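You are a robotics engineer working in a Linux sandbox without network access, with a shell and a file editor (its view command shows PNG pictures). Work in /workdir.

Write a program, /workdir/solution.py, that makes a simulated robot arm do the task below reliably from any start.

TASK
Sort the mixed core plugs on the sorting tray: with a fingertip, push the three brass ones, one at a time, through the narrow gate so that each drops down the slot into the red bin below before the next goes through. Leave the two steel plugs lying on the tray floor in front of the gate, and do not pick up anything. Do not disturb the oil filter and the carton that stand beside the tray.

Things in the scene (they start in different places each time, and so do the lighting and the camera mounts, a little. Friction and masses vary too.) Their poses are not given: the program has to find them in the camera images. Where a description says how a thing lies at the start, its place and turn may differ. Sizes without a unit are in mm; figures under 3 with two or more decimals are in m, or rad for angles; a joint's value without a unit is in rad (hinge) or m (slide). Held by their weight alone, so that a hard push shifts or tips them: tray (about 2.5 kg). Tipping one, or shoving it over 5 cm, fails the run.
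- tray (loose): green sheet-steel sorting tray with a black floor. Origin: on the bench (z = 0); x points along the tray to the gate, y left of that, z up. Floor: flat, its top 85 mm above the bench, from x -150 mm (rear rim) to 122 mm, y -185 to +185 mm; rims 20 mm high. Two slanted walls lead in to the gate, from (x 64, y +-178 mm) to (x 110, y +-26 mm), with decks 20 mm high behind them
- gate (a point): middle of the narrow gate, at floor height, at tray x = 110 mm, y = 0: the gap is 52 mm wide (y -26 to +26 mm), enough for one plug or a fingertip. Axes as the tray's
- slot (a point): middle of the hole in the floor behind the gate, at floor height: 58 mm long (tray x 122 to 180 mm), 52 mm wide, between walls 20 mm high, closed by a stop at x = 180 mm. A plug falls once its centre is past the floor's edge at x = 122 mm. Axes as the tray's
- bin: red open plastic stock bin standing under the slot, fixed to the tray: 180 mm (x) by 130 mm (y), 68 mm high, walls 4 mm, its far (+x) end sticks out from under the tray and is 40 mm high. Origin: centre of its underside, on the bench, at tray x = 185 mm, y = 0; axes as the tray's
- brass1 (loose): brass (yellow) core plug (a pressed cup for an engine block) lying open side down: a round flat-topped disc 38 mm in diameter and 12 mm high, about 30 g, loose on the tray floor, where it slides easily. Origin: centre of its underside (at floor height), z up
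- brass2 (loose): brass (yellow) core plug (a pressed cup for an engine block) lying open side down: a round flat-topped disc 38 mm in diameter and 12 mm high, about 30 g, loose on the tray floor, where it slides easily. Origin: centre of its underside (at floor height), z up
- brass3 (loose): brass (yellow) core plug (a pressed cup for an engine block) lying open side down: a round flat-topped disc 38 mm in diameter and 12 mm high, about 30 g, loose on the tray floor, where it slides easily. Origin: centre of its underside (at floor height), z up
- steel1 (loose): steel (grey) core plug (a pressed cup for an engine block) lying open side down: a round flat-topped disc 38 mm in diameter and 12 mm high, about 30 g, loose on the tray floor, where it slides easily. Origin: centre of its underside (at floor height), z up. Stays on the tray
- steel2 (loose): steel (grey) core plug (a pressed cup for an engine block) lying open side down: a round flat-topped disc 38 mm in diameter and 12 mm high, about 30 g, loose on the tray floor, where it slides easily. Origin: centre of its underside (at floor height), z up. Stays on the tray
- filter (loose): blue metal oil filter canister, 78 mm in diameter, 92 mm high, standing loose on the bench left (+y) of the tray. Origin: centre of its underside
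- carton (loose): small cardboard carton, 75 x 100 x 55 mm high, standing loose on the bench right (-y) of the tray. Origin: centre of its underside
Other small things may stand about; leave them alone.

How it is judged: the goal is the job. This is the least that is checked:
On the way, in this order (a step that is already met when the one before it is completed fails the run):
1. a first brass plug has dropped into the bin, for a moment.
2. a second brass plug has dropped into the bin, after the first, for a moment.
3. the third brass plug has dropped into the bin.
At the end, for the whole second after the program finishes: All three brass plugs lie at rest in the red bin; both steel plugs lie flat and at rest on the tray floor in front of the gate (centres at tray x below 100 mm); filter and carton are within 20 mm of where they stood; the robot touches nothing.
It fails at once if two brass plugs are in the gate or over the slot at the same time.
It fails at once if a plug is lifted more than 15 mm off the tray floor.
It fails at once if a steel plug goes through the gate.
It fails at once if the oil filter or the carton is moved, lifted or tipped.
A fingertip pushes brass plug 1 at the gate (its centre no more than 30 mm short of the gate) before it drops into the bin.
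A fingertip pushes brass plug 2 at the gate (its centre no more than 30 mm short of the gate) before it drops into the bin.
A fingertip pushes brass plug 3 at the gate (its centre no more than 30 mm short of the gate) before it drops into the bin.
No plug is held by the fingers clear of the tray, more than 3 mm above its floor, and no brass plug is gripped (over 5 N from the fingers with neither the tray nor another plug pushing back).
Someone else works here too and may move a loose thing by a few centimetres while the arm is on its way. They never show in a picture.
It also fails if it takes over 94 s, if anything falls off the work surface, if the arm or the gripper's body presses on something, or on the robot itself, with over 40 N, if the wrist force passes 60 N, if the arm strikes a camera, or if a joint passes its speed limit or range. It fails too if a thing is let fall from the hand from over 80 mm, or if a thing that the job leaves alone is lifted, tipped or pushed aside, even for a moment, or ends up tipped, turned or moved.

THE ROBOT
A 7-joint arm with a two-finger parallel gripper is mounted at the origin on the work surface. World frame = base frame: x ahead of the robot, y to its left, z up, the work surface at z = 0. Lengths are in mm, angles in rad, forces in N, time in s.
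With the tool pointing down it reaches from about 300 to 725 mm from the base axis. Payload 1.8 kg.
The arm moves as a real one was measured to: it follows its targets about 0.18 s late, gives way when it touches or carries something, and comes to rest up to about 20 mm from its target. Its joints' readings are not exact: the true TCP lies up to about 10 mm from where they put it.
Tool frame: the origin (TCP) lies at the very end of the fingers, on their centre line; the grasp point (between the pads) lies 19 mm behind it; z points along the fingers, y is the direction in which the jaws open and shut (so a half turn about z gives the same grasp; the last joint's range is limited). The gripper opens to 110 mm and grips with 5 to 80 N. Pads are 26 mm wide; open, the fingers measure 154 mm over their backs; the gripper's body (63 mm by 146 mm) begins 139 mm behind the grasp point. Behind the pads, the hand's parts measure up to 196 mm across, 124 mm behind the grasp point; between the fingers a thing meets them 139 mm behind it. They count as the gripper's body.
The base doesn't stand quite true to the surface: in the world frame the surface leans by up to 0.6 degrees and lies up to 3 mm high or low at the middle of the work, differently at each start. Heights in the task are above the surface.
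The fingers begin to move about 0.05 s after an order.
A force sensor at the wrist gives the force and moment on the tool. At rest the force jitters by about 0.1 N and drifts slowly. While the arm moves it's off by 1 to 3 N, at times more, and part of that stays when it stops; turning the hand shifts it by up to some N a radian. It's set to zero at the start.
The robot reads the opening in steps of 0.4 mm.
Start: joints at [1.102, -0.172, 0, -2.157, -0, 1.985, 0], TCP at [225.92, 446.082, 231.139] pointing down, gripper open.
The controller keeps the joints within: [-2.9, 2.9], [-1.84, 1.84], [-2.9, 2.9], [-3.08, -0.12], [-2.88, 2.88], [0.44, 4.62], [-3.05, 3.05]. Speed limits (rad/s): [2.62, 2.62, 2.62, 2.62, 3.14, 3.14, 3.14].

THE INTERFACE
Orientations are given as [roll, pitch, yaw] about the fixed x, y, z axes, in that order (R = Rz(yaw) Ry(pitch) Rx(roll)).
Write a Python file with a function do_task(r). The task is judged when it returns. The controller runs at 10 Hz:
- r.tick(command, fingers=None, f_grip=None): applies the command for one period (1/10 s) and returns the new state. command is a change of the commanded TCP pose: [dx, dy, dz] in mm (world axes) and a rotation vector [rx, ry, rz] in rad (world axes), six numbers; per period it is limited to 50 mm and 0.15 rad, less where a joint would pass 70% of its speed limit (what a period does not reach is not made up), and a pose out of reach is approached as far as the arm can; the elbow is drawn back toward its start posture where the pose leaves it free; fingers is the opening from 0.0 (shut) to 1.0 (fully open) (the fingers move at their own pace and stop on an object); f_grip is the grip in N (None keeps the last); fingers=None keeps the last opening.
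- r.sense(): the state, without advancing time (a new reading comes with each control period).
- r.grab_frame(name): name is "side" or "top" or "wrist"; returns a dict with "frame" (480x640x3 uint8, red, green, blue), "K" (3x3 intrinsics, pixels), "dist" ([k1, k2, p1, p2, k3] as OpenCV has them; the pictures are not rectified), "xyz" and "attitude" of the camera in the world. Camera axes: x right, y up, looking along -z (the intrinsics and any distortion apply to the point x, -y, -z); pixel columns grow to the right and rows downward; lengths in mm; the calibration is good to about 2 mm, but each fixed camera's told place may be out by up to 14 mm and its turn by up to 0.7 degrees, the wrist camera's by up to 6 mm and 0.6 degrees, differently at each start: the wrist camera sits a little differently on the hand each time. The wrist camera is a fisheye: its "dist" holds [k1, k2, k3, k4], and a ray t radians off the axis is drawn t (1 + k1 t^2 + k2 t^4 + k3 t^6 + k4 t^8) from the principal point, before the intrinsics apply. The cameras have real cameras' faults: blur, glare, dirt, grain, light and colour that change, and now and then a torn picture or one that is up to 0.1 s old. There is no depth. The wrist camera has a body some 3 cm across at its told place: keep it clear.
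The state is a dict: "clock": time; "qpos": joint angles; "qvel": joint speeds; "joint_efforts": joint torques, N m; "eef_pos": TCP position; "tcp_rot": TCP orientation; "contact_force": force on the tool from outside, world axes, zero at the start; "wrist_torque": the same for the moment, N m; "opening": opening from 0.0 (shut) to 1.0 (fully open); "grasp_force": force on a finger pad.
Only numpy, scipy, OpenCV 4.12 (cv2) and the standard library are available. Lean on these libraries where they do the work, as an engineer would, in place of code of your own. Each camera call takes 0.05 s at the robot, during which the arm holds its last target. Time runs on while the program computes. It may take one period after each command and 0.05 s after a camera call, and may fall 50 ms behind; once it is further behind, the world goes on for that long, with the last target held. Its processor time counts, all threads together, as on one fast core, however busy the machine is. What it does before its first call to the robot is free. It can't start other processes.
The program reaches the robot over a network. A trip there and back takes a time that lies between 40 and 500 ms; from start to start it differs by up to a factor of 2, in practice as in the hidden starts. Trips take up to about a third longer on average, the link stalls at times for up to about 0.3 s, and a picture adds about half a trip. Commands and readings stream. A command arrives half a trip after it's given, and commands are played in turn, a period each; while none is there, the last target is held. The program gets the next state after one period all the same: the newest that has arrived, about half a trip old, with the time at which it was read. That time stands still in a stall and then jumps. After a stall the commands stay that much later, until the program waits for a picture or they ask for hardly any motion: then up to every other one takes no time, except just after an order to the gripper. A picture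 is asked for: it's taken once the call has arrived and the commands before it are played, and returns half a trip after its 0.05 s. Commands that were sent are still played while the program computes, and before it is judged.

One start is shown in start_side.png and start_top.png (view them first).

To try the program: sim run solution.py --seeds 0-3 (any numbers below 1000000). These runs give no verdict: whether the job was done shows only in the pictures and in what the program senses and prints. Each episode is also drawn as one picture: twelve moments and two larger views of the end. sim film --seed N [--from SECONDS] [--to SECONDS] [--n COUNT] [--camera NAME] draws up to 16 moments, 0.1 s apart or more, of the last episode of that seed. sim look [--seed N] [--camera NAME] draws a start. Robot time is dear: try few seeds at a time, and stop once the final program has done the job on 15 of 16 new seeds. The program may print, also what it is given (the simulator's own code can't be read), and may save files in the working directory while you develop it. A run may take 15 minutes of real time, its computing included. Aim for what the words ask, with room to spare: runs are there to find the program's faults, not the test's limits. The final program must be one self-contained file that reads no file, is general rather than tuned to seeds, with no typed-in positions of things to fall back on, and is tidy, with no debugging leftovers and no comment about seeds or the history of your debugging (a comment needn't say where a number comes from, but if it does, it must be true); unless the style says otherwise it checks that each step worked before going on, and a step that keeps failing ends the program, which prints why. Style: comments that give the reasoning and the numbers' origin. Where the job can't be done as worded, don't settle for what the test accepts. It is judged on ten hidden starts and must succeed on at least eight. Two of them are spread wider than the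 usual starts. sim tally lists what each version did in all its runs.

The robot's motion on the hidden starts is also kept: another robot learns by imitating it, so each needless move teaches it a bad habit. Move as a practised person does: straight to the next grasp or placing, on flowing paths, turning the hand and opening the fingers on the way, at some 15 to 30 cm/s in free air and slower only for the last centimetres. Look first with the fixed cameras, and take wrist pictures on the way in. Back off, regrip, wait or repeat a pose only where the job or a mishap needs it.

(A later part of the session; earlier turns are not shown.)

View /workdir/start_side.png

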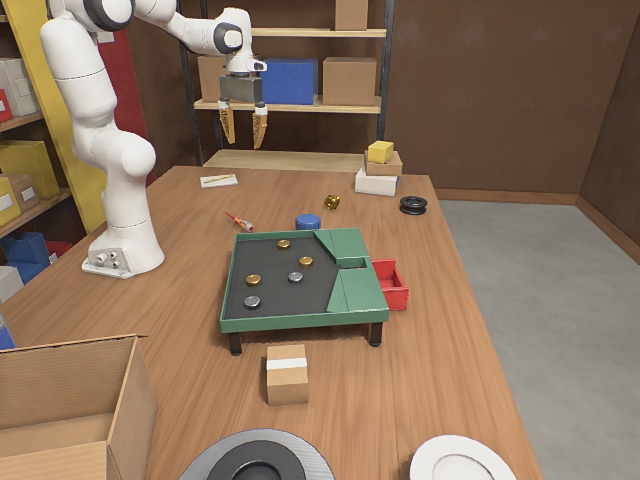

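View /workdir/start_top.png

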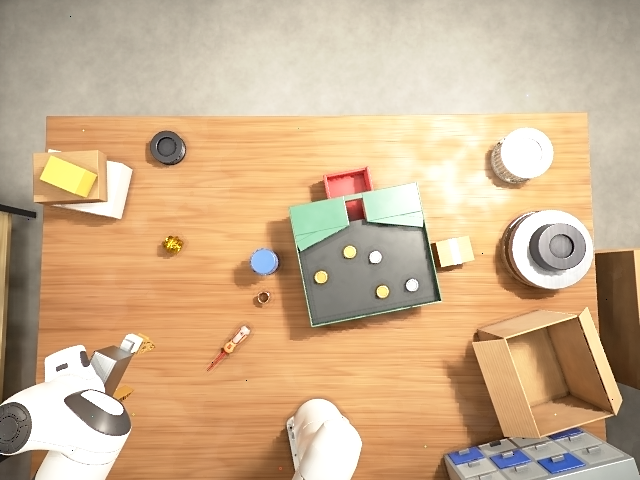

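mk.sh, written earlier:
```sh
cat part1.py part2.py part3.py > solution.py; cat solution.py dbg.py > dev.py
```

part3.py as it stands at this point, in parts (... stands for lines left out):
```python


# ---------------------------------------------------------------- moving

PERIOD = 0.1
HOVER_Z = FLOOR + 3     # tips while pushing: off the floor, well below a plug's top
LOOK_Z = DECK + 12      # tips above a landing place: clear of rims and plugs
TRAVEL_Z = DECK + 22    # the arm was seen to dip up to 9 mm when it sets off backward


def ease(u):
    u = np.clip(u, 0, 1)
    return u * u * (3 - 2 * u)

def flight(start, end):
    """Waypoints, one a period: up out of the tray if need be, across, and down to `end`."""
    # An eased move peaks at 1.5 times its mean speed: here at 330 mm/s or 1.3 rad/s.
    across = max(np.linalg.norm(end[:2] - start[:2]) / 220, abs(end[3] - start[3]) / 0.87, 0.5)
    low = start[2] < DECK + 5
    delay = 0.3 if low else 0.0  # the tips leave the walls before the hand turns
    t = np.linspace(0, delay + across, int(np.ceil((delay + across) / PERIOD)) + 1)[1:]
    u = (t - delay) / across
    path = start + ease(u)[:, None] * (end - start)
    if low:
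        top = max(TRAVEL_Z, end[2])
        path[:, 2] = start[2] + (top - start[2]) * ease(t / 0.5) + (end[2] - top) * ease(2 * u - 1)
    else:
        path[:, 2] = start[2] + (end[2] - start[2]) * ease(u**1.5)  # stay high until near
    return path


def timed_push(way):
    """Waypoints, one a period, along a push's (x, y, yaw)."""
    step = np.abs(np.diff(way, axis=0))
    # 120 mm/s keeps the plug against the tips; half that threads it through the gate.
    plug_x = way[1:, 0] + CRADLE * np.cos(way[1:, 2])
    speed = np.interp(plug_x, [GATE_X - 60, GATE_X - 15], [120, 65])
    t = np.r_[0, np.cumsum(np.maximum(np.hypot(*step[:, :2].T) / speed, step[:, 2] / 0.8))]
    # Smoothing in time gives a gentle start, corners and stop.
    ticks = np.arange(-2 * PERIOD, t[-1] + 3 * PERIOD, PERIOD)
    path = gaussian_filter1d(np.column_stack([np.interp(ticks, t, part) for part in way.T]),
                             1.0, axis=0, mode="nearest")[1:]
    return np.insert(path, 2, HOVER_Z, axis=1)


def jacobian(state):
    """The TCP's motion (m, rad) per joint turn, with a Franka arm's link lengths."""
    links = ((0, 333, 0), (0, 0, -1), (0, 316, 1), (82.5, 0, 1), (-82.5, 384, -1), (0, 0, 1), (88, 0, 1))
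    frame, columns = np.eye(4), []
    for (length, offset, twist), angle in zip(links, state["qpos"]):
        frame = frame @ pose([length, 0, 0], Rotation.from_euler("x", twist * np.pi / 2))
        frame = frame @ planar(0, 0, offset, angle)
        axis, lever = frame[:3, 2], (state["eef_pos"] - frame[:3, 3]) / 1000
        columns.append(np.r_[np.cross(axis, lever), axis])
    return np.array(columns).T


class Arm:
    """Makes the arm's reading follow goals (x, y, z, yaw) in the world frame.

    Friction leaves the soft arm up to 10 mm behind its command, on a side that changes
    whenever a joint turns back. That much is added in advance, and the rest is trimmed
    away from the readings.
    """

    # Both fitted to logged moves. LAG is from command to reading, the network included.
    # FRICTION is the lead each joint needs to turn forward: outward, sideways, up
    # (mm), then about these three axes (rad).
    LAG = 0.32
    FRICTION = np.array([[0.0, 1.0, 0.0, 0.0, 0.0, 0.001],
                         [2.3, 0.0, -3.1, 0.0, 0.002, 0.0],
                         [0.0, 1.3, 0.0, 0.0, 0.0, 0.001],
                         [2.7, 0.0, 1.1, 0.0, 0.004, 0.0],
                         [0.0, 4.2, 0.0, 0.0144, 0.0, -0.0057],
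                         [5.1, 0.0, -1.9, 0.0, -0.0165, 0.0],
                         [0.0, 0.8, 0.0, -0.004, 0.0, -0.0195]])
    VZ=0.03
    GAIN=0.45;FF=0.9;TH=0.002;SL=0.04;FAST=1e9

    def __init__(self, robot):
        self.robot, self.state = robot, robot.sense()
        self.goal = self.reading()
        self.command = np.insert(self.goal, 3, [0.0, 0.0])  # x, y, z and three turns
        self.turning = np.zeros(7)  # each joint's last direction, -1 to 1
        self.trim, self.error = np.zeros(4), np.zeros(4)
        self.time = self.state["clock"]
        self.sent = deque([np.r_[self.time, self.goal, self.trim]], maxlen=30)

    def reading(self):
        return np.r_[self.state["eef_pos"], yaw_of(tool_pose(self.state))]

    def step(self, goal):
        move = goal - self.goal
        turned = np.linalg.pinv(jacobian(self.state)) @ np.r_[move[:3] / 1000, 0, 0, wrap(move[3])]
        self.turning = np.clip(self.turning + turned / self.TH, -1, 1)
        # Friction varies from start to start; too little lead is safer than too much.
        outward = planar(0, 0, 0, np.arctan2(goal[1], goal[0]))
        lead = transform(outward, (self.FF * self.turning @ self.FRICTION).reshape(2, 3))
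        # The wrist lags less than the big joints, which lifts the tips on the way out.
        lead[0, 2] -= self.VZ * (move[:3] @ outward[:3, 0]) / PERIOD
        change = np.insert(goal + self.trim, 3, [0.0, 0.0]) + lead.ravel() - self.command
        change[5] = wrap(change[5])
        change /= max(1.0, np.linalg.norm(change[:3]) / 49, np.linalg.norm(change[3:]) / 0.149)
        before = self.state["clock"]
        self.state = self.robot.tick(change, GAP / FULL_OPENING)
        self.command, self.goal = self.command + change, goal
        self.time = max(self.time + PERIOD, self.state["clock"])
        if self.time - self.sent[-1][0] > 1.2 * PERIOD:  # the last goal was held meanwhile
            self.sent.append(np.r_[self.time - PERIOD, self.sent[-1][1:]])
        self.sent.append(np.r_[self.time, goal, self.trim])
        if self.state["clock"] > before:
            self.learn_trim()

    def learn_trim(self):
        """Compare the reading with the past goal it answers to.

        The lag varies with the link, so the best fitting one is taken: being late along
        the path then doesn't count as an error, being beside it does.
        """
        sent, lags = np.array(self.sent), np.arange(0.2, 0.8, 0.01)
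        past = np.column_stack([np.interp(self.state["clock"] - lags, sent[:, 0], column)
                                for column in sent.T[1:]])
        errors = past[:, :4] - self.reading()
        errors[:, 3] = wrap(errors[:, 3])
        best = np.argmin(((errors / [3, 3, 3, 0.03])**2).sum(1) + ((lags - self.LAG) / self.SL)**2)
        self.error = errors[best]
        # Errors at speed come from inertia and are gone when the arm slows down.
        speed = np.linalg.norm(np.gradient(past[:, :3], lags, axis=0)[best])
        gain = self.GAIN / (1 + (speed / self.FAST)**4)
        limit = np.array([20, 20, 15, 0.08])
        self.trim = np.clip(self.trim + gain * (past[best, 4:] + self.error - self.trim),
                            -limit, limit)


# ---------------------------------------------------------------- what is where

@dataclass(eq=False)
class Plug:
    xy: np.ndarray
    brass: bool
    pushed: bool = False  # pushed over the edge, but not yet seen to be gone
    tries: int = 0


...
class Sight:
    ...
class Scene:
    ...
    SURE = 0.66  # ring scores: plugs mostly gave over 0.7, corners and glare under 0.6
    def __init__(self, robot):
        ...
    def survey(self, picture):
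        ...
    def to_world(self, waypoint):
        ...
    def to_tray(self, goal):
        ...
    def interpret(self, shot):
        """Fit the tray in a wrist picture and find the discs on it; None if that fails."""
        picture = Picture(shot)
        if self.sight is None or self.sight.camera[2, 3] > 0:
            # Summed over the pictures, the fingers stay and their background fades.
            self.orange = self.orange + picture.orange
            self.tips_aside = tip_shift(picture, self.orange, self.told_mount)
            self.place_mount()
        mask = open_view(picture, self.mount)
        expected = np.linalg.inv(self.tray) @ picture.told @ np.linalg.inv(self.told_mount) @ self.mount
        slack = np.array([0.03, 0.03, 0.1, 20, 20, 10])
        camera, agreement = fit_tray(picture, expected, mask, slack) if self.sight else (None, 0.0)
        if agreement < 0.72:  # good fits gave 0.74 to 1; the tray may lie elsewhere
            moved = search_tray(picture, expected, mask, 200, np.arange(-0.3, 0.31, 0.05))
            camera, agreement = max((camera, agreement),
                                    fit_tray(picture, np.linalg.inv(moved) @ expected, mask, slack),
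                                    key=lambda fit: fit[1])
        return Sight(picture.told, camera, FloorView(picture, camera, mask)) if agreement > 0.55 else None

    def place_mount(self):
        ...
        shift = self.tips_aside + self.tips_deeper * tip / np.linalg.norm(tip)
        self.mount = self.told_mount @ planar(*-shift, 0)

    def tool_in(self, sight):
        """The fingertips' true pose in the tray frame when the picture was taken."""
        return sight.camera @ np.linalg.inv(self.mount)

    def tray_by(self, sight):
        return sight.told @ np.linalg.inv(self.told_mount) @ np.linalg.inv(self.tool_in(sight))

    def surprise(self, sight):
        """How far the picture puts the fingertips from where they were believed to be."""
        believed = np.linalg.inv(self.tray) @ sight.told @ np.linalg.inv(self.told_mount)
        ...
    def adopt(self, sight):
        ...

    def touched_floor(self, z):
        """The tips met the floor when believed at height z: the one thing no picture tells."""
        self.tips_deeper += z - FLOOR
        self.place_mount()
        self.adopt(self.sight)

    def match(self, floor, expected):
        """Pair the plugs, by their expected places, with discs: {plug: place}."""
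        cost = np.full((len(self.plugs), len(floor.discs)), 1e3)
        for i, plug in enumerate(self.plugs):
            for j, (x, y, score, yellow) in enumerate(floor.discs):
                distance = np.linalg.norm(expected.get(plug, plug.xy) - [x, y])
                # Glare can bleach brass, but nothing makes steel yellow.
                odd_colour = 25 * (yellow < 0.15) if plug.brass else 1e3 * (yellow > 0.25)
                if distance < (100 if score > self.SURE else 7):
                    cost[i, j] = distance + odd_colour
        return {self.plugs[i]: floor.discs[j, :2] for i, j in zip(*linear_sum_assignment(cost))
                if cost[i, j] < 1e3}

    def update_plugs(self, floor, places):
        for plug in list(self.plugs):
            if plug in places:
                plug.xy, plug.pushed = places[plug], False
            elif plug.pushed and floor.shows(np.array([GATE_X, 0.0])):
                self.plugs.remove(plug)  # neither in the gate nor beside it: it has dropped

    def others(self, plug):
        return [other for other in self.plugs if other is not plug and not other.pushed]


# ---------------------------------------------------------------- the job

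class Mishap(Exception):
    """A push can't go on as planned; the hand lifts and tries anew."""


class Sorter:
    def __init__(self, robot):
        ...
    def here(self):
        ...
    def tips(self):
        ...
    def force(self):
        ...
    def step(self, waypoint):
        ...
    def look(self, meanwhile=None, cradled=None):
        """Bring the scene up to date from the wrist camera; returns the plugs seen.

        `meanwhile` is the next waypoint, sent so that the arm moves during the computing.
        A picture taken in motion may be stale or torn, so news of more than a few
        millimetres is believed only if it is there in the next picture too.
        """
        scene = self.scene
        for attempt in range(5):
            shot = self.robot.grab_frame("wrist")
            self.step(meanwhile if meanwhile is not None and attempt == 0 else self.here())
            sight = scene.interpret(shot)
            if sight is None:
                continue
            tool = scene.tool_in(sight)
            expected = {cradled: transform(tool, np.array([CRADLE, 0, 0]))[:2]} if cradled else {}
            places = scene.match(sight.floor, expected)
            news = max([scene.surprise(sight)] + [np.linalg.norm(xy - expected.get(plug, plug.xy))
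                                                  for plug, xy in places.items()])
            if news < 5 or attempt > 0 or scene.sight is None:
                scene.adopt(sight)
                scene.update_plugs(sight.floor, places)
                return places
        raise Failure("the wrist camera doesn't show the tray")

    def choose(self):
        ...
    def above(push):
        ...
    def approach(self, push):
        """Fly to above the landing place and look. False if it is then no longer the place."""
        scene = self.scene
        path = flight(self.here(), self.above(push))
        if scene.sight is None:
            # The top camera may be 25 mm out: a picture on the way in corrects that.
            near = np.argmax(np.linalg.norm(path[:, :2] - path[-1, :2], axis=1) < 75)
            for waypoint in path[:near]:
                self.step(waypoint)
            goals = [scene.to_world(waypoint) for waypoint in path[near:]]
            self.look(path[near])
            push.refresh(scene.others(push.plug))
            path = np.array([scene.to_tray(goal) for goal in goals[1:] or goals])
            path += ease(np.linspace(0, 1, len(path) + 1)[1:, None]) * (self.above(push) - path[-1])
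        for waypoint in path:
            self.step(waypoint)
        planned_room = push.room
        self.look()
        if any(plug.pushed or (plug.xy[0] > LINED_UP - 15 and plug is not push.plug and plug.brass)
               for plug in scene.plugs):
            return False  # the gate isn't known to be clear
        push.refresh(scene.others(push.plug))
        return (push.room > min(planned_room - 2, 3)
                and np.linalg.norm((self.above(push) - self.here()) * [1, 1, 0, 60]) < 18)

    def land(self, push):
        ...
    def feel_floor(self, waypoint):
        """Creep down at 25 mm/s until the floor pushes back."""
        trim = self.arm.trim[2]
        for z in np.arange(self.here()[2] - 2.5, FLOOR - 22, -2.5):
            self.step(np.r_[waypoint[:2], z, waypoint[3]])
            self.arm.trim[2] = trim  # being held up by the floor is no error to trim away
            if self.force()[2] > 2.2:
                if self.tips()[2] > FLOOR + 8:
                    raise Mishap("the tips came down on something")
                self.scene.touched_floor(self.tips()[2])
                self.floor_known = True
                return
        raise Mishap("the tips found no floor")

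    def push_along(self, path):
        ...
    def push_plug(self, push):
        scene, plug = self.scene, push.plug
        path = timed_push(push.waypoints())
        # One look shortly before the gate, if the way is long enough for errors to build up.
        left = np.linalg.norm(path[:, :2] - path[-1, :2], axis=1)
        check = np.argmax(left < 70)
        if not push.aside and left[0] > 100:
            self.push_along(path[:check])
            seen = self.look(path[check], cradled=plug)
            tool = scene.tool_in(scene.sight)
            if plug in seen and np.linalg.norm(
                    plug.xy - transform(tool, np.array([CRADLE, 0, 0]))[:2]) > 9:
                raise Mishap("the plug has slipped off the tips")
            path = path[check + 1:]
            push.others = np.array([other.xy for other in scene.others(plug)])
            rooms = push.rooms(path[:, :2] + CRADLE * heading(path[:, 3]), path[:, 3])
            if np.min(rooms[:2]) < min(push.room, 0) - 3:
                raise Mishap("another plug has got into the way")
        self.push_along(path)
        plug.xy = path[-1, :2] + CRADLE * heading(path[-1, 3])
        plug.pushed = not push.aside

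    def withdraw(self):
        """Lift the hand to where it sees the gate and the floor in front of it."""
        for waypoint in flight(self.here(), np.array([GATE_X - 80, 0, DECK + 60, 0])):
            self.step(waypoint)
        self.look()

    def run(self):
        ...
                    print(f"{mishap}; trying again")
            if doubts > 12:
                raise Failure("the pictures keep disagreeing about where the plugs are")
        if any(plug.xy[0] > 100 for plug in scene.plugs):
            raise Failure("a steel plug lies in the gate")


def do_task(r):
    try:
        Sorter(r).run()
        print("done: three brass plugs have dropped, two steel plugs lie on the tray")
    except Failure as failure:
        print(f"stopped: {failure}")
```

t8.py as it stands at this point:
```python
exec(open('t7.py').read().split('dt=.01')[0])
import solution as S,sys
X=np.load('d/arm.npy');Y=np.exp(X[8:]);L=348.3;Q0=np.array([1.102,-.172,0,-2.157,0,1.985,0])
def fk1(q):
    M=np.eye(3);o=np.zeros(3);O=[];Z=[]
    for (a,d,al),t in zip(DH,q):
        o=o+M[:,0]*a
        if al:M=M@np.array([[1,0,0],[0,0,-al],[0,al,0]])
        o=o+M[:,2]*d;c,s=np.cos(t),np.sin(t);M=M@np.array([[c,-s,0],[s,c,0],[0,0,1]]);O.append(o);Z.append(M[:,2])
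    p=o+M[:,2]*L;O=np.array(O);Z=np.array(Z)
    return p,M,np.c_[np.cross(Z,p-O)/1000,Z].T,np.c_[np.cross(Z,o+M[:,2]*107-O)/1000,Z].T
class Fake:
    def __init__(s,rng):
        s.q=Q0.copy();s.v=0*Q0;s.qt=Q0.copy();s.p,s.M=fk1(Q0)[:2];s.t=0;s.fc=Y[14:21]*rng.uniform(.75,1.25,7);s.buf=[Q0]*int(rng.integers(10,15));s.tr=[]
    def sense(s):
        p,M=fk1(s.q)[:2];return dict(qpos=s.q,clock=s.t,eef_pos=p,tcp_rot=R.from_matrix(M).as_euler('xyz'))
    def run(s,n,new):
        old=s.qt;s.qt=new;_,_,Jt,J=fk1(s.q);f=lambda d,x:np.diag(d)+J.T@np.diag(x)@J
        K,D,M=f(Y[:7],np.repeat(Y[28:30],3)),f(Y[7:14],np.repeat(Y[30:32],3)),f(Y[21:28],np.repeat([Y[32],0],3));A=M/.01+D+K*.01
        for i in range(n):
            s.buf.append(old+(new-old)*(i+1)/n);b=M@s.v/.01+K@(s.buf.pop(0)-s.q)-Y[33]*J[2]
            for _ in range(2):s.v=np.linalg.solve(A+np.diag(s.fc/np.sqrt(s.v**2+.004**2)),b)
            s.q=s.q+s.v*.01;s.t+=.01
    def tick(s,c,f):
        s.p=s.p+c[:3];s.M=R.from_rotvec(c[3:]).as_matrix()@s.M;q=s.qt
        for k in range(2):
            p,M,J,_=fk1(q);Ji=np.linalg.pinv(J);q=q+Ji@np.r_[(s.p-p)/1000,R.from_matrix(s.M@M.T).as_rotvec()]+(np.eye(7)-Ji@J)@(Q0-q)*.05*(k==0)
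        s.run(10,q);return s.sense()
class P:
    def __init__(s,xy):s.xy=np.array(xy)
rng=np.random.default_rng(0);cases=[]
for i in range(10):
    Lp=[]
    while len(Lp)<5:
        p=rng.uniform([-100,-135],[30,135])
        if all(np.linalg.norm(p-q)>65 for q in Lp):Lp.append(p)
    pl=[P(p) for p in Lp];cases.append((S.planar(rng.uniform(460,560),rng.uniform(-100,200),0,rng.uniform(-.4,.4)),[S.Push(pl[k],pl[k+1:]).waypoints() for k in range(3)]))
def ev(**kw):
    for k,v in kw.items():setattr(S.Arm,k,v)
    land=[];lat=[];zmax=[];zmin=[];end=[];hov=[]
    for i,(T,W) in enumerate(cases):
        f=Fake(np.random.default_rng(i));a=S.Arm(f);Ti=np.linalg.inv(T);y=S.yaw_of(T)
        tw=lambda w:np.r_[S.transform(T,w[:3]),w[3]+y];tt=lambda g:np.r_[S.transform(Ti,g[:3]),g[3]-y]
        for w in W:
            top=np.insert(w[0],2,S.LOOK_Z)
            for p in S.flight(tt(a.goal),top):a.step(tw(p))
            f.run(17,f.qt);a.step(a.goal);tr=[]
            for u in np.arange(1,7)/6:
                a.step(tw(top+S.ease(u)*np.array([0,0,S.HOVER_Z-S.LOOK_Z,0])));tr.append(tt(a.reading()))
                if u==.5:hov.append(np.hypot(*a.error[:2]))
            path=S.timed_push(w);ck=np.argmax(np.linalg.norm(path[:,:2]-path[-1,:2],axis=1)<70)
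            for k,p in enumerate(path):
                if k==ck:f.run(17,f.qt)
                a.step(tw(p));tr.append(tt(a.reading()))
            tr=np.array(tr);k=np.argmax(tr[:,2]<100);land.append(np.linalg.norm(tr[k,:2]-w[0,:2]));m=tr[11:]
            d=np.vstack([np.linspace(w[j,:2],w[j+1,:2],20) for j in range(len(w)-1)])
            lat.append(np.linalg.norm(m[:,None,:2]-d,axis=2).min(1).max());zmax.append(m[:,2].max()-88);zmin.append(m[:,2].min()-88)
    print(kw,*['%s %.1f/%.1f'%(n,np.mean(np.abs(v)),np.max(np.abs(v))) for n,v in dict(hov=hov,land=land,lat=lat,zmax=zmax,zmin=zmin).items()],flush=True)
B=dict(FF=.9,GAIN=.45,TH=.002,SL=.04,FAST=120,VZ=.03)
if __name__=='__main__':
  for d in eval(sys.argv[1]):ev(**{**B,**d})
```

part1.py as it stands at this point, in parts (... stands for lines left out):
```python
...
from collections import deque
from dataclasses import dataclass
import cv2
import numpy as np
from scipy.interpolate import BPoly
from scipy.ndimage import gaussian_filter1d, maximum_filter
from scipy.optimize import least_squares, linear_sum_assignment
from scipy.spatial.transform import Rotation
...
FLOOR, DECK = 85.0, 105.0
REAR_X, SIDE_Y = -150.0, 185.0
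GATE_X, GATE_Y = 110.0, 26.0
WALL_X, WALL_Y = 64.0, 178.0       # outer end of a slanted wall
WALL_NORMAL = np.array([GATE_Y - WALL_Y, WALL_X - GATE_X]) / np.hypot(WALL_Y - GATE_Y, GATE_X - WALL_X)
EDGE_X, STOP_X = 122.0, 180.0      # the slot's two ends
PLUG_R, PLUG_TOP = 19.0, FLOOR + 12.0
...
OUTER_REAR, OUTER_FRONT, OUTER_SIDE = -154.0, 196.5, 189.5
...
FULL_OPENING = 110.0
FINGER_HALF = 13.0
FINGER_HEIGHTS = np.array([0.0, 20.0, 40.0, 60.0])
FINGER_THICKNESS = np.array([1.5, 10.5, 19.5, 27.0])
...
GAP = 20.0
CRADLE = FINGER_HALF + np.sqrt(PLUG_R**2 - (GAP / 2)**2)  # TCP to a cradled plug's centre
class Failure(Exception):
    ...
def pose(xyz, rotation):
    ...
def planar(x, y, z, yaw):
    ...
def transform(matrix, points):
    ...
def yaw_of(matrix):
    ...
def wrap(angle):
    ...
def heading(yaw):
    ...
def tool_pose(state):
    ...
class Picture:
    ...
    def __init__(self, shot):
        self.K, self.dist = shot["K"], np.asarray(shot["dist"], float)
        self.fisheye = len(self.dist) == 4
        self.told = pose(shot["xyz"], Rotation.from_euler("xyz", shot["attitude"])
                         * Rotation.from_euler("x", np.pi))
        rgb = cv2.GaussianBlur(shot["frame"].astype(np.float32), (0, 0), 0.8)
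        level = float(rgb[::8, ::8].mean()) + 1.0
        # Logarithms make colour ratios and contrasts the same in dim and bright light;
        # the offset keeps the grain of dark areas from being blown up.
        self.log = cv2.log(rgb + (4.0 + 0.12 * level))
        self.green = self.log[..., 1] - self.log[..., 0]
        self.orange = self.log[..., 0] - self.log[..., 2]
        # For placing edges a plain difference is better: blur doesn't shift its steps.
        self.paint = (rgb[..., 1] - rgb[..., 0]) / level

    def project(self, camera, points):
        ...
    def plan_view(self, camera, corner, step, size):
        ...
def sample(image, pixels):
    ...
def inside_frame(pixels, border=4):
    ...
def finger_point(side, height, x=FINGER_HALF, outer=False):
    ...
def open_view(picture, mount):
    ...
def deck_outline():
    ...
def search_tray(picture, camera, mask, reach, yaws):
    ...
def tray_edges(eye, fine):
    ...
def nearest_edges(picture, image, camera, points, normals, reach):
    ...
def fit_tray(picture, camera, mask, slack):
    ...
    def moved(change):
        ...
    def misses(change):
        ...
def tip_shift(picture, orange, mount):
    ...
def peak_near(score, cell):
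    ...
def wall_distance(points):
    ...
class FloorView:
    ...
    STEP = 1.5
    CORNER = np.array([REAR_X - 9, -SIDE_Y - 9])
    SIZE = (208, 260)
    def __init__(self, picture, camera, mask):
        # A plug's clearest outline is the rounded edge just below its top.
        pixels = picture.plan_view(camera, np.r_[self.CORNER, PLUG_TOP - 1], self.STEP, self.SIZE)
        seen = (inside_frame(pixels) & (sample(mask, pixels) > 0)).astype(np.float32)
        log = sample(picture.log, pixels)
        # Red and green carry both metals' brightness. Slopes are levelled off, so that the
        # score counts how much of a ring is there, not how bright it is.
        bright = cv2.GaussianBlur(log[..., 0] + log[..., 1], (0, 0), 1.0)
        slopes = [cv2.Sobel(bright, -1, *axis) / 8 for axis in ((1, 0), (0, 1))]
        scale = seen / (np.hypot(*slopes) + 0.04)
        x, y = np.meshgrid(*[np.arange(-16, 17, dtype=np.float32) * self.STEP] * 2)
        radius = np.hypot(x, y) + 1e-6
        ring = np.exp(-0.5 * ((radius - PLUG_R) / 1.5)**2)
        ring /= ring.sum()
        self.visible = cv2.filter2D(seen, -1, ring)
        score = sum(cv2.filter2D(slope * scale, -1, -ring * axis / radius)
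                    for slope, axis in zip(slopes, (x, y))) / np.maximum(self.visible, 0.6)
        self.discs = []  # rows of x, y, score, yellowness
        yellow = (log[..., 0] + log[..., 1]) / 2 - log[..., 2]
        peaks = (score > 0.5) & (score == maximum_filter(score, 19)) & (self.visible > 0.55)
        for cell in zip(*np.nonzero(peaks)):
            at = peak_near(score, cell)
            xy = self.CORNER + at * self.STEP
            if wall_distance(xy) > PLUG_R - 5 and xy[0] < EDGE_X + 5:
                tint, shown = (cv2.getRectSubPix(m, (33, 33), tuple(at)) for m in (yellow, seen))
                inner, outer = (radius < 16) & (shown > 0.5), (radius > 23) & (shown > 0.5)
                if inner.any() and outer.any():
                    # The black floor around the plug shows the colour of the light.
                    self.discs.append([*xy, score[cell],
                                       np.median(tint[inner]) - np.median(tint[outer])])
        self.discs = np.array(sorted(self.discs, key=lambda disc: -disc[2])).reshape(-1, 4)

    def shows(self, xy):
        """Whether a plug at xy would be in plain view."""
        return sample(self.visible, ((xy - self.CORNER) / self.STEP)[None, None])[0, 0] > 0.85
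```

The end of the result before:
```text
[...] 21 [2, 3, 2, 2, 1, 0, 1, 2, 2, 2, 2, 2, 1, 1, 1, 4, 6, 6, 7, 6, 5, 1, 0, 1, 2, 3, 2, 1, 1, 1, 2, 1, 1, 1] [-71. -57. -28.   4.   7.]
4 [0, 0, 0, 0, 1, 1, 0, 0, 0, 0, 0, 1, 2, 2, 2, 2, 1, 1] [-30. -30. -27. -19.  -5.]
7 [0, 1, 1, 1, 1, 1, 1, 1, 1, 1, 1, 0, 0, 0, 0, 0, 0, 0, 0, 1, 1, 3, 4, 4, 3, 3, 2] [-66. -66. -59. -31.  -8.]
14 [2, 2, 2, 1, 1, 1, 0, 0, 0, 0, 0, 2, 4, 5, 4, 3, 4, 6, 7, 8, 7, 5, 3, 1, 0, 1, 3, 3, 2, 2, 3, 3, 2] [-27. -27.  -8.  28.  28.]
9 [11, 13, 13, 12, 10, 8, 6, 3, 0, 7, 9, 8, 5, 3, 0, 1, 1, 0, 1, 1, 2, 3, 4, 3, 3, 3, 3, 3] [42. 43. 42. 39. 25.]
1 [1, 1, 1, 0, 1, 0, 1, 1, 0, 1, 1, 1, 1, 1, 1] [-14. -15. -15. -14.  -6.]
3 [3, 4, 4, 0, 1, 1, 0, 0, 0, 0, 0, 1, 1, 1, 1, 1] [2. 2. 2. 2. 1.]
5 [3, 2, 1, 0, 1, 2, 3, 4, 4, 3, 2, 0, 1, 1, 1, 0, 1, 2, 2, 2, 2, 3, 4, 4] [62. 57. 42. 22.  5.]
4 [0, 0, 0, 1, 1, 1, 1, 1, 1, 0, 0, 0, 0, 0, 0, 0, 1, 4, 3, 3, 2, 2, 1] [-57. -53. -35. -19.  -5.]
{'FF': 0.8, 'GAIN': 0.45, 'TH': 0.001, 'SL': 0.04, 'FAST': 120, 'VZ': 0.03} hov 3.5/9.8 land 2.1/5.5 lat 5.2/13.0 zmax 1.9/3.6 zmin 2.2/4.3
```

```bash
cd /workdir; python3 - <<'E'
s=open('part3.py').read()
a=s.index("def jacobian");b=s.index("    GAIN=")
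s=s[:a]+'''def jacobians(state):
    """The flange's and the TCP's motion (m, rad) per joint turn, by a Franka arm's links."""
    links = ((0, 333, 0), (0, 0, -1), (0, 316, 1), (82.5, 0, 1), (-82.5, 384, -1), (0, 0, 1), (88, 0, 1))
    frame, joints = np.eye(4), []
    for (length, offset, twist), angle in zip(links, state["qpos"]):
        frame = frame @ pose([length, 0, 0], Rotation.from_euler("x", twist * np.pi / 2))
        frame = frame @ planar(0, 0, offset, angle)
        joints.append(frame[:3, 2:])
    axes, places = np.transpose(joints, (2, 0, 1))
    return [np.c_[np.cross(axes, (point - places) / 1000), axes].T
            for point in (places[-1] + 107 * axes[-1], state["eef_pos"])]


class Arm:
    """Makes the arm's reading follow goals (x, y, z, yaw) in the world frame.

    The arm is soft: friction and damping hold it some 10 mm off its path, on a side that
    changes whenever a joint turns back. A model gives the lead that makes up for that,
    and what is left is trimmed away from the readings.
    """

    # Springs and dampers at the joints and at the flange, and the joints' friction, in SI
    # units. All fitted together to logged moves: good as a whole, not one by one.
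    JOINT_SPRING = np.diag([44, 6, 51, 28, 36, 7.3, 17])
    JOINT_DAMPER = np.diag([6.1, 2.3, 5.2, 6.0, 0.8, 0.06, 1.6])
    FLANGE_SPRING = np.diag([288] * 3 + [17.7] * 3)
    FLANGE_DAMPER = np.diag([33] * 3 + [2.9] * 3)
    FRICTION = np.array([0.42, 0.6, 0.6, 0.8, 0.95, 0.47, 0.78])
    LAG = 0.32  # command to reading, the network included, from the same logs
    T0=0.15;VS=1;SM=1
'''+s[b:]
a=s.index("        move = goal - self.goal");b=s.index("        change[5] = wrap")
s=s[:a]+'''        change = np.insert(goal + self.trim, 3, [0.0, 0.0]) + self.lead(goal) - self.command
'''+s[b:]
s=s.replace("    def step(self, goal):",'''    def lead(self, goal):
        """The offset of the command whose spring force overcomes friction and damping."""
        move = goal - self.goal
        velocity = np.r_[move[:3] / 1000, 0, 0, wrap(move[3])] / PERIOD
        flange, tcp = jacobians(self.state)
        speeds = np.linalg.pinv(tcp) @ velocity
        self.turning = np.clip(self.turning + speeds * PERIOD / self.TH, -1, 1)
        # Friction varies from start to start; too little lead is safer than too much.
        torque = (self.FF * self.FRICTION * self.turning
                  + self.VS*(self.JOINT_DAMPER + flange.T @ self.FLANGE_DAMPER @ flange) @ speeds)
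        offset = tcp @ np.linalg.solve(self.JOINT_SPRING + flange.T @ self.FLANGE_SPRING @ flange, torque)
        # A lag that is the same in all directions stays on the path and smooths the motion.
        return (offset - self.VS*self.T0 * velocity) * [1000, 1000, 1000, 1, 1, 1]

    def step(self, goal):''')
open('part3.py','w').write(s)
E
sh mk.sh; sed -i 's/FF=.9,GAIN=.45,TH=.002/FF=.8,GAIN=.45,TH=.001/; s/VZ=.03)/T0=.17,VS=1)/' t8.py
export OMP_NUM_THREADS=1; python3 t8.py "[dict(T0=.13),dict(T0=.2),{}]" & python3 t8.py "[dict(VS=0),dict(VS=.7),dict(T0=.23)]" & python3 t8.py "[dict(TH=.003),dict(FF=1),dict(FF=.65)]" & python3 t8.py "[dict(GAIN=.25),dict(GAIN=.7),dict(FAST=200)]"; wait
```

```text
{'FF': 0.8, 'GAIN': 0.45, 'TH': 0.001, 'SL': 0.04, 'FAST': 120, 'T0': 0.17, 'VS': 0} hov 3.4/8.7 land 2.2/5.2 lat 4.6/10.4 zmax 3.2/5.7 zmin 1.9/3.7
{'FF': 0.8, 'GAIN': 0.25, 'TH': 0.001, 'SL': 0.04, 'FAST': 120, 'T0': 0.17, 'VS': 1} hov 3.5/7.2 land 1.8/5.6 lat 4.0/8.9 zmax 1.5/3.3 zmin 2.0/3.5
{'FF': 0.8, 'GAIN': 0.45, 'TH': 0.001, 'SL': 0.04, 'FAST': 120, 'T0': 0.13, 'VS': 1} hov 3.8/7.9 land 2.1/6.0 lat 4.0/9.2 zmax 2.4/4.1 zmin 1.9/3.6
{'FF': 0.8, 'GAIN': 0.45, 'TH': 0.003, 'SL': 0.04, 'FAST': 120, 'T0': 0.17, 'VS': 1} hov 3.4/6.8 land 2.0/6.0 lat 4.0/9.5 zmax 1.8/3.3 zmin 2.1/3.6
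{'FF': 0.8, 'GAIN': 0.7, 'TH': 0.001, 'SL': 0.04, 'FAST': 120, 'T0': 0.17, 'VS': 1} hov 2.9/6.3 land 2.0/4.7 lat 3.9/8.9 zmax 1.8/3.3 zmin 2.1/3.8
{'FF': 0.8, 'GAIN': 0.45, 'TH': 0.001, 'SL': 0.04, 'FAST': 120, 'T0': 0.17, 'VS': 0.7} hov 3.2/7.3 land 1.9/5.5 lat 3.8/8.7 zmax 2.0/3.7 zmin 2.0/3.7
{'FF': 1, 'GAIN': 0.45, 'TH': 0.001, 'SL': 0.04, 'FAST': 120, 'T0': 0.17, 'VS': 1} hov 2.9/7.0 land 2.2/6.5 lat 3.7/8.4 zmax 1.9/3.4 zmin 1.8/3.3
{'FF': 0.8, 'GAIN': 0.45, 'TH': 0.001, 'SL': 0.04, 'FAST': 120, 'T0': 0.2, 'VS': 1} hov 3.0/6.5 land 1.8/5.7 lat 4.1/8.8 zmax 1.4/3.3 zmin 2.4/3.7
{'FF': 0.8, 'GAIN': 0.45, 'TH': 0.001, 'SL': 0.04, 'FAST': 200, 'T0': 0.17, 'VS': 1} hov 3.3/6.8 land 2.0/5.3 lat 3.9/9.1 zmax 1.7/3.2 zmin 2.2/3.9
{'FF': 0.8, 'GAIN': 0.45, 'TH': 0.001, 'SL': 0.04, 'FAST': 120, 'T0': 0.23, 'VS': 1} hov 2.8/6.2 land 2.1/6.7 lat 4.4/8.6 zmax 1.4/3.4 zmin 2.8/4.5
{'FF': 0.65, 'GAIN': 0.45, 'TH': 0.001, 'SL': 0.04, 'FAST': 120, 'T0': 0.17, 'VS': 1} hov 3.7/7.1 land 1.8/4.4 lat 4.3/9.3 zmax 1.7/4.3 zmin 2.5/3.9
{'FF': 0.8, 'GAIN': 0.45, 'TH': 0.001, 'SL': 0.04, 'FAST': 120, 'T0': 0.17, 'VS': 1} hov 3.3/6.7 land 1.9/5.2 lat 4.0/8.9 zmax 1.6/3.2 zmin 2.1/3.6
```

```bash
cd /workdir; python3 - <<'E'
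import re
def rep(a,b):
    global s
    assert a in s,a
    s=s.replace(a,b)
s=open('part1.py').read()
rep("        self.paint = (rgb[..., 1] - rgb[..., 0]) / level\n","        self.paint = (rgb[..., 1] - rgb[..., 0]) / level\n        self.burnt = (rgb[..., 1] > 235).astype(np.float32)\n")
rep("        self.visible = cv2.filter2D(seen, -1, ring)\n","        self.visible = cv2.filter2D(seen, -1, ring)\n        self.burnt = cv2.filter2D(sample(picture.burnt, pixels), -1, ring)\n")
rep("xy[0] < EDGE_X + 5","xy[0] < EDGE_X + 3")
a=s.index("    def shows")
s=s[:a]+'''    def shows(self, xy):
        """Whether a plug at xy would have been found: neither hidden nor lost in glare."""
        cell = ((xy - self.CORNER) / self.STEP)[None, None]
        return sample(self.visible, cell)[0, 0] > 0.68 and sample(self.burnt, cell)[0, 0] < 0.3
'''
open('part1.py','w').write(s)
s=open('part3.py').read()
rep("    T0=0.15;VS=1;SM=1\n    GAIN=0.45;FF=0.9;TH=0.002;SL=0.04;FAST=1e9\n","")
rep("self.TH","0.002");rep("self.FF","0.9");rep("self.VS*","");rep("self.T0","0.18");rep("self.SL","0.04");rep("self.GAIN / (1 + (speed / self.FAST)**4)","np.full(4, 0.55 / (1 + (speed / 140)**4))\n        gain[2] *= self.time > self.held_up_until")
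rep('''        self.time = self.state["clock"]
''','''        self.time = self.state["clock"]
        self.held_up_until = -1.0  # while the floor is felt for, height errors aren't trimmed
''')
rep('''        trim = self.arm.trim[2]
''','')
rep('''            self.arm.trim[2] = trim  # being held up by the floor is no error to trim away
''','''            self.arm.held_up_until = self.arm.time + 0.55
''')
rep("HOVER_Z = FLOOR + 3 ","HOVER_Z = FLOOR + 4 ");rep("LOOK_Z = DECK + 12","LOOK_Z = DECK + 10");rep("TRAVEL_Z = DECK + 22","TRAVEL_Z = DECK + 24")
rep("[120, 65]","[110, 65]");rep("# 120 mm/s keeps the plug against the tips; half that threads it through the gate.","# Slow enough for the plug not to slide on ahead, and slower still through the gate.")
a=s.index("    t = np.linspace(0, delay");b=s.index("    return path\n")
s=s[:a]+'''    # The height is reached a little after the place, so the hand arrives moving downward
    # and a picture taken then is sharp.
    total = delay + across + 0.2
    t = np.linspace(0, total, int(np.ceil(total / PERIOD)) + 1)[1:]
    path = start + ease((t - delay) / across)[:, None] * (end - start)
    if low:
        top = max(TRAVEL_Z, end[2])
        path[:, 2] = (start[2] + (top - start[2]) * ease(t / (0.5 + (top - TRAVEL_Z) / 100))
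                      + (end[2] - top) * ease(1 - (total - t) / 0.6))
    else:
        path[:, 2] = start[2] + (end[2] - start[2]) * ease((t / total)**1.3)  # high until near
'''+s[b:]
rep('''    pushed: bool = False  # pushed over the edge, but not yet seen to be gone
''','''    pushed: bool = False   # pushed over the edge
    dropped: bool = False  # and seen to be gone
    missing: bool = False  # not where it should be in the last picture that showed the place
''')
rep('''        if self.sight is None or self.sight.camera[2, 3] > 0:
            # Summed over the pictures, the fingers stay and their background fades.
            self.orange = self.orange + picture.orange
            self.tips_aside = tip_shift(picture, self.orange, self.told_mount)
            self.place_mount()
''','''        # Summed over the pictures, the fingers stay and their background fades.
        self.orange = self.orange + picture.orange
        self.tips_aside = tip_shift(picture, self.orange, self.told_mount)
        self.place_mount()
''')
a=s.index("                # Glare can bleach");b=s.index("    def others")
s=s[:a]+'''                # Glare can bleach brass, but nothing makes steel yellow.
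                if not plug.brass and yellow > 0.25:
                    continue
                bleached = plug.brass and yellow < 0.15
                if score < self.SURE:
                    reach = 7
                elif bleached:
                    reach = 30 if plug.pushed else 70
                else:
                    reach = 500 if plug.brass else 100
                if distance < reach:  # a dropped plug comes back only for a disc left over
                    cost[i, j] = distance + 25 * bleached + 300 * plug.dropped
        return {self.plugs[i]: floor.discs[j, :2] for i, j in zip(*linear_sum_assignment(cost))
                if cost[i, j] < 1e3}

    def update_plugs(self, floor, places, expected):
        for plug in self.plugs:
            if plug in places:
                plug.xy = places[plug]
                plug.pushed = plug.dropped = plug.missing = False
            elif plug.pushed:  # neither in the gate nor anywhere on the floor: it has dropped
                plug.dropped = plug.dropped or floor.shows(np.array([GATE_X - 5, 0.0]))
            elif floor.shows(expected.get(plug, plug.xy)):
                plug.missing = True

'''+s[b:]
rep("news < 5","news < 6");rep("scene.update_plugs(sight.floor, places)\n                return places","scene.update_plugs(sight.floor, places, expected)\n                return")
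rep('''            if news < 6 or''','''            absent = any(plug not in places and not (plug.pushed or plug.missing)
                         and sight.floor.shows(expected.get(plug, plug.xy)) for plug in scene.plugs)
            if (news < 6 and not absent) or''')
rep("camera; returns the plugs seen.","camera.")
rep('''        if any(plug.pushed or (plug.xy[0] > LINED_UP - 15 and plug is not push.plug and plug.brass)
               for plug in scene.plugs):
            return False  # the gate isn't known to be clear
''','''        if push.plug.missing or any(plug.pushed and not plug.dropped for plug in scene.plugs):
            return False  # one at a time: the last plug must be seen to have dropped
''')
rep('''            seen = self.look(path[check], cradled=plug)
            tool = scene.tool_in(scene.sight)
            if plug in seen and np.linalg.norm(
                    plug.xy - transform(tool, np.array([CRADLE, 0, 0]))[:2]) > 9:
''','''            before = self.scene.tray
            self.look(path[check], cradled=plug)
            if plug.missing or np.linalg.norm(plug.xy - scene.cradle_in(scene.sight)) > 9:
''')
rep("            before = self.scene.tray\n","")
rep('''            tool = scene.tool_in(sight)
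            expected = {cradled: transform(tool, np.array([CRADLE, 0, 0]))[:2]} if cradled else {}
            places = scene.match(sight.floor, expected)
            news = max([scene.surprise(sight)] + [np.linalg.norm(xy - expected.get(plug, plug.xy))
''','''            if cradled:
                cradled.xy = scene.cradle_in(sight)
            places = scene.match(sight.floor)
            news = max([scene.surprise(sight)] + [np.linalg.norm(xy - plug.xy)
''')
s=s.replace("expected.get(plug, plug.xy)","plug.xy").replace("floor, expected):","floor):").replace("floor, places, expected)","floor, places)").replace("Pair the plugs, by their expected places, with discs","Pair the plugs with the discs found")
rep("    def tray_by",'''    def cradle_in(self, sight):
        return transform(self.tool_in(sight), np.array([CRADLE, 0, 0]))[:2]

    def tray_by''')
a=s.index("    def withdraw");b=s.index("def do_task")
s=s[:a]+'''    def back_off(self):
        """Take the load off a plug, so that the rising fingers don't tip it."""
        waypoint = self.tips()
        waypoint[:2] -= 4 * heading(waypoint[3])
        waypoint[2] = max(waypoint[2], HOVER_Z)
        for _ in range(3):
            self.step(waypoint)

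    def overlook(self, xy):
        """Raise the hand behind a place, to see all that lies around it."""
        for waypoint in flight(self.here(), np.array([max(xy[0] - 70, REAR_X), xy[1], DECK + 60, 0])):
            self.step(waypoint)
        self.look()

    def run(self):
        scene, setbacks = self.scene, 0
        while not all(plug.dropped for plug in scene.plugs if plug.brass):
            if setbacks > 10:
                raise Failure("the pictures keep disagreeing about where the plugs are")
            push = self.choose()
            if push is None:
                self.overlook([GATE_X - 5, 0])
            elif push.plug.missing:
                self.overlook(push.plug.xy)
            elif self.approach(push):
                self.attempt(push)
                continue
            elif any(plug.pushed and not plug.dropped for plug in scene.plugs):
                self.overlook([GATE_X - 5, 0])
            setbacks += 1
        if any(plug.xy[0] > 100 for plug in scene.plugs if not plug.brass):
            raise Failure("a steel plug lies in the gate")

    def attempt(self, push):
        push.plug.tries += 1
        if push.plug.tries > 4:
            raise Failure("a plug is still on the tray after four pushes")
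        try:
            self.land(push)
            self.push_plug(push)
        except Mishap as mishap:
            print(f"{mishap}; trying again")
            self.back_off()


'''+s[b:]
open('part3.py','w').write(s)
E
sh mk.sh; sim run dev.py --seeds 1-4
```

```text
seed 1: ran (21.47 s, 0.15 s of it while the program computed)
  peaks (forces smoothed over 0.04 s; joint_speed as a share of its limit): {'wrist_N': 6.15, 'joint_speed': 0.5}
  printed:
    done: three brass plugs have dropped, two steel plugs lie on the tray
    key 410140
    survey True [([28.0, 119.0], True), ([-22.0, 51.0], True), ([-61.0, -89.0], True), ([-85.0, 22.0], False), ([21.0, -120.0], False)][482.0, 198.0]0.36
    0 t=0.3 choose [-22.0, 51.0] room 8.9 aside False land [-59.1, 69.0, -0.5]
    10 look#0 tip [-120.1, 223.2, 203.3] news [-11.7, 21.5, -6.7] (28,117 0.88 0.8) (23,-122 0.88 0.0) (-86,21 0.87 -0.0) (-22,49 0.87 0.8) (-60,-90 0.87 0.8) near []
    17 look#1 tip [-64.2, 76.3, 118.5] news [-2.0, 0.6, -1.6] (-87,24 0.86 -0.0) (-61,-89 0.86 0.7) (22,-121 0.83 0.0) (27,120 0.79 0.6) (-23,51 0.75 0.8) (-57,160 0.67 0.0) near [[47.8, 6.7]]
    30 touch -0.6 aside [-5.2, 3.0, 0.0]
    43 look#2 tip [13.4, 29.4, 89.3] news [-0.2, -1.8, 1.0] (-62,-88 0.88 0.8) (21,-121 0.85 0.0) (25,118 0.81 0.4) (39,16 0.77 0.7) (81,-39 0.52 0.0) (7,156 0.50 -0.0) near [[28.5, 1.0]]
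    30-56 PUSH z 2.3..9.8 exy 3.6 fxy 1.7 fz 6.0
    56 t=6.5 choose [25.0, 118.0] room 8.9 aside False land [9.4, 155.9, -1.2]
    76 look#3 tip [9.4, 156.5, 119.5] news [2.3, -0.4, -0.7] (-62,-88 0.88 0.7) (-86,22 0.86 0.0) (20,-121 0.85 0.0) (28,119 0.74 0.8) near [[41.6, -0.9]]
    96 look#4 tip [44.1, 66.9, 89.6] news [-1.2, -0.3, 0.5] (-62,-88 0.88 0.8) (-86,23 0.86 0.0) (21,-121 0.85 -0.0) (56,42 0.79 0.6) near [[28.1, -0.2]]
    82-115 PUSH z 1.2..6.0 exy 3.0 fxy 1.5 fz 1.4
    115 t=12.7 choose [-62.0, -88.0] room 8.9 aside False land [-95.9, -110.4, 0.6]
    132 look#5 tip [-101.9, -106.9, 121.4] news [-4.9, 3.7, -1.2] (20,-121 0.76 -0.0) (-63,-88 0.76 0.7) (-86,22 0.73 -0.1) (-127,84 0.54 0.0) near [[43.3, 4.2]]
    133 look#6 tip [-103.5, -107.6, 112.3] news [-5.0, 3.5, -1.5] (-63,-88 0.76 0.7) (20,-120 0.75 -0.0) (-86,22 0.70 -0.1) (-127,76 0.56 0.0) near [[44.7, 5.3]]
    157 look#7 tip [22.8, -36.4, 89.0] news [2.0, -3.6, 0.3] (47,-23 0.84 0.7) (75,-56 0.59 0.0) near [[27.6, -0.6]]
    139-170 PUSH z 2.2..7.5 exy 3.2 fxy 1.1 fz 0.8
    181 look#8 tip [47.0, 1.3, 166.9] news [0.8, 0.8, 0.5] (21,-121 0.85 -0.0) (-16,158 0.52 -0.0) (-33,162 0.51 0.0) near []
seed 2: ran (22.24 s, 0.15 s of it while the program computed)
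  peaks (forces smoothed over 0.04 s; joint_speed as a share of its limit): {'wrist_N': 5.95, 'joint_speed': 0.43}
  printed:
    done: three brass plugs have dropped, two steel plugs lie on the tray
    key 416198
    survey True [([26.0, 88.0], True), ([-47.0, -62.0], True), ([-67.0, 97.0], True), ([-80.0, 22.0], False), ([35.0, -111.0], False)][547.0, 5.0]-0.33
    0 t=0.4 choose [26.0, 88.0] room 8.9 aside False land [5.0, 123.1, -1.0]
    22 look#0 tip [-124.4, 182.1, 172.8] news [3.9, 6.5, 4.6] (25,89 0.85 0.5) (-47,-62 0.85 0.6) (-68,99 0.85 0.5) (35,-111 0.83 0.1) (-81,22 0.79 0.0) near []
    32 look#1 tip [4.2, 119.8, 118.9] news [-0.9, -4.3, 3.7] (-48,-62 0.82 0.5) (-81,22 0.79 0.1) (25,88 0.79 0.5) (34,-112 0.78 0.1) (49,148 0.55 0.0) near [[38.0, -1.3], [-1.7, -53.0]]
    42 touch 2.2 aside [0.9, 2.9, 0.0]
    53 look#2 tip [32.7, 67.9, 89.3] news [-1.2, -0.3, 0.2] (-81,24 0.87 0.1) (-47,-61 0.86 0.5) (47,45 0.77 0.4) (35,-112 0.75 0.1) near [[27.6, 0.6]]
    42-72 PUSH z 1.8..6.5 exy 3.3 fxy 2.2 fz 5.2
    72 t=8.2 choose [-47.0, -61.0] room 8.9 aside False land [-84.3, -78.9, 0.5]
    88 look#3 tip [-88.6, -74.3, 123.7] news [-4.0, 3.1, 0.6] (-47,-62 0.81 0.5) (35,-111 0.79 0.0) (-81,22 0.69 0.0) (-68,98 0.52 0.0) near [[43.3, 6.2]]
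    109 look#4 tip [13.0, -36.1, 89.0] news [2.0, -3.7, 0.8] (-68,97 0.85 0.4) (38,-24 0.82 0.5) (50,147 0.51 -0.0) near [[27.7, -1.0]]
    94-122 PUSH z 2.4..7.3 exy 2.5 fxy 1.2 fz 1.8
    122 t=13.5 choose [-68.0, 97.0] room 8.9 aside False land [-101.3, 120.3, -0.6]
    139 look#5 tip [-97.1, 120.9, 122.5] news [3.6, 2.3, -2.6] (34,-111 0.83 0.1) (-68,98 0.81 0.5) (-81,21 0.77 0.1) near [[37.4, 4.1]]
    163 look#6 tip [10.2, 39.3, 90.2] news [-2.3, -2.3, 1.0] (34,25 0.80 0.5) (35,-112 0.77 0.1) near [[27.6, -0.4]]
    145-177 PUSH z 2.1..6.3 exy 3.4 fxy 1.3 fz 0.7
    188 look#7 tip [45.6, 8.6, 171.3] news [-1.0, 0.8, 1.5] (35,-112 0.76 -0.0) near []
seed 3: ran (21.17 s, 0.17 s of it while the program computed)
  peaks (forces smoothed over 0.04 s; joint_speed as a share of its limit): {'wrist_N': 6.4, 'joint_speed': 0.46}
  printed:
    done: three brass plugs have dropped, two steel plugs lie on the tray
    key 418157
    survey True [([-40.0, -104.0], True), ([-78.0, -10.0], True), ([15.0, -5.0], True), ([-53.0, 62.0], False), ([-9.0, 138.0], False)][503.0, -40.0]0.07
    0 t=0.2 choose [15.0, -5.0] room 8.9 aside False land [-26.3, -7.1, 0.1]
    20 look#0 tip [-105.9, 138.1, 182.1] news [-9.8, -6.5, 6.8] (-42,-105 0.85 0.7) (12,-6 0.85 0.7) (-57,62 0.85 -0.0) (-82,-11 0.85 0.7) (-13,139 0.84 -0.0) near []
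    29 look#1 tip [-28.3, -12.2, 118.2] news [-0.0, -1.9, -0.9] (-42,-104 0.87 0.7) (-10,140 0.84 -0.0) (-56,62 0.82 -0.0) (14,-5 0.77 0.7) near [[42.9, -4.6]]
    42 touch -2.8 aside [0.2, -1.2, 0.0]
    50 look#2 tip [1.9, -7.2, 92.1] news [0.4, -1.8, 0.1] (-10,140 0.86 0.0) (28,-4 0.77 0.7) near [[26.7, -1.3]]
    42-62 PUSH z 2.0..6.9 exy 2.3 fxy 2.0 fz 6.2
    62 t=7.0 choose [-82.0, -11.0] room 8.9 aside False land [-122.6, -13.4, 0.1]
    79 look#3 tip [-124.1, -10.7, 122.8] news [-0.4, 3.8, -1.4] (-40,-104 0.81 0.7) (-10,140 0.77 -0.0) (-54,63 0.77 -0.0) (-79,-10 0.75 0.7) (44,153 0.55 -0.0) near [[45.1, 2.2]]
    102 look#4 tip [9.9, -9.2, 90.1] news [0.3, -4.5, 1.1] (-10,139 0.87 0.0) (36,-6 0.76 0.7) near [[26.4, -1.6]]
    85-114 PUSH z 2.6..5.5 exy 5.2 fxy 1.1 fz 1.2
    114 t=12.6 choose [-40.0, -104.0] room 8.9 aside False land [-70.1, -131.9, 0.8]
    131 look#5 tip [-75.3, -129.5, 121.6] news [-1.8, 5.7, 0.0] (-10,140 0.85 -0.0) (-54,63 0.83 -0.0) (-40,-104 0.81 0.7) (67,44 0.51 0.0) near [[43.2, 3.5]]
    154 look#6 tip [31.2, -43.5, 87.7] news [1.2, -4.5, -1.3] (-9,139 0.87 -0.0) (-55,62 0.84 0.0) (52,-26 0.79 0.7) near [[27.0, -0.9]]
    137-168 PUSH z 1.3..5.5 exy 7.0 fxy 1.3 fz 1.2
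    179 look#7 tip [45.8, -2.8, 166.3] news [1.3, -0.3, 0.1] (-9,139 0.87 -0.0) near []
seed 4: ran (22.77 s, 0.17 s of it while the program computed)
  peaks (forces smoothed over 0.04 s; joint_speed as a share of its limit): {'wrist_N': 4.71, 'joint_speed': 0.43}
  printed:
    done: three brass plugs have dropped, two steel plugs lie on the tray
    key 409882
    survey True [([8.0, 133.0], True), ([-31.0, 21.0], True), ([-97.0, -49.0], True), ([37.0, -89.0], False), ([-49.0, -88.0], False)][552.0, -27.0]-0.35
    0 t=0.2 choose [-31.0, 21.0] room 8.9 aside False land [-70.6, 28.9, -0.2]
    18 look#0 tip [-210.3, 120.2, 172.3] news [-16.3, 3.1, -13.1] (-99,-47 0.87 0.6) (-31,22 0.87 0.6) (-50,-87 0.85 -0.0) (7,134 0.85 0.6) (36,-88 0.85 -0.0) near []
    26 look#1 tip [-76.3, 28.5, 120.4] news [-2.1, -3.1, 3.3] (-33,22 0.84 0.5) (5,135 0.83 0.5) (34,-89 0.82 -0.1) (-51,-88 0.75 -0.1) (-102,-48 0.74 -0.0) (42,159 0.50 -0.0) near [[43.9, -0.4]]
    36 touch 4.3 aside [-0.4, -2.7, 0.0]
    49 look#2 tip [16.0, 9.0, 89.3] news [1.7, -1.3, 1.0] (6,135 0.85 0.6) (44,4 0.83 0.6) (35,-89 0.77 -0.1) near [[28.0, -0.4]]
    36-61 PUSH z 0.4..7.8 exy 5.0 fxy 2.1 fz 4.4
    61 t=7.1 choose [6.0, 135.0] room 7.2 aside False land [-29.3, 154.8, -0.5]
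    77 look#3 tip [-30.2, 158.4, 120.0] news [2.0, 0.7, -0.7] (35,-89 0.85 -0.1) (6,135 0.85 0.5) (-51,-88 0.83 -0.1) (-101,-49 0.82 0.2) near [[43.0, 4.7]]
    102 look#4 tip [41.3, 74.9, 87.9] news [-0.1, -0.2, 0.0] (54,50 0.85 0.6) (36,-89 0.79 -0.1) near [[28.3, -0.2]]
    83-122 PUSH z 1.7..6.7 exy 3.1 fxy 1.3 fz 0.9
    122 t=13.4 choose [-101.0, -49.0] room 6.8 aside False land [-120.2, -84.4, 1.1]
    141 look#5 tip [-122.9, -85.3, 122.4] news [-5.2, 2.8, -3.0] (35,-89 0.81 -0.1) (-100,-48 0.78 0.5) (-50,-87 0.74 -0.1) near [[44.2, -0.5]]
    142 look#6 tip [-126.4, -87.8, 110.7] news [-5.0, 2.3, -2.9] (36,-89 0.82 -0.1) (-100,-48 0.77 0.6) (-50,-88 0.72 -0.1) near [[47.9, 3.3]]
    172 look#7 tip [11.2, -6.2, 89.9] news [2.0, -2.1, 1.5] (39,-4 0.81 0.6) (35,-89 0.78 -0.1) near [[28.1, -0.4]]
    148-184 PUSH z 2.3..5.9 exy 3.3 fxy 1.9 fz 1.1
    195 look#8 tip [50.3, 5.5, 166.1] news [0.6, -0.2, 0.7] (35,-89 0.82 -0.1) near []
seed 1 drawn, picture: /workdir/pics/film_15_1.png
seed 2 drawn, picture: /workdir/pics/film_15_2.png
seed 3 drawn, picture: /workdir/pics/film_15_3.png
seed 4 drawn, picture: /workdir/pics/film_15_4.png
4 run
```

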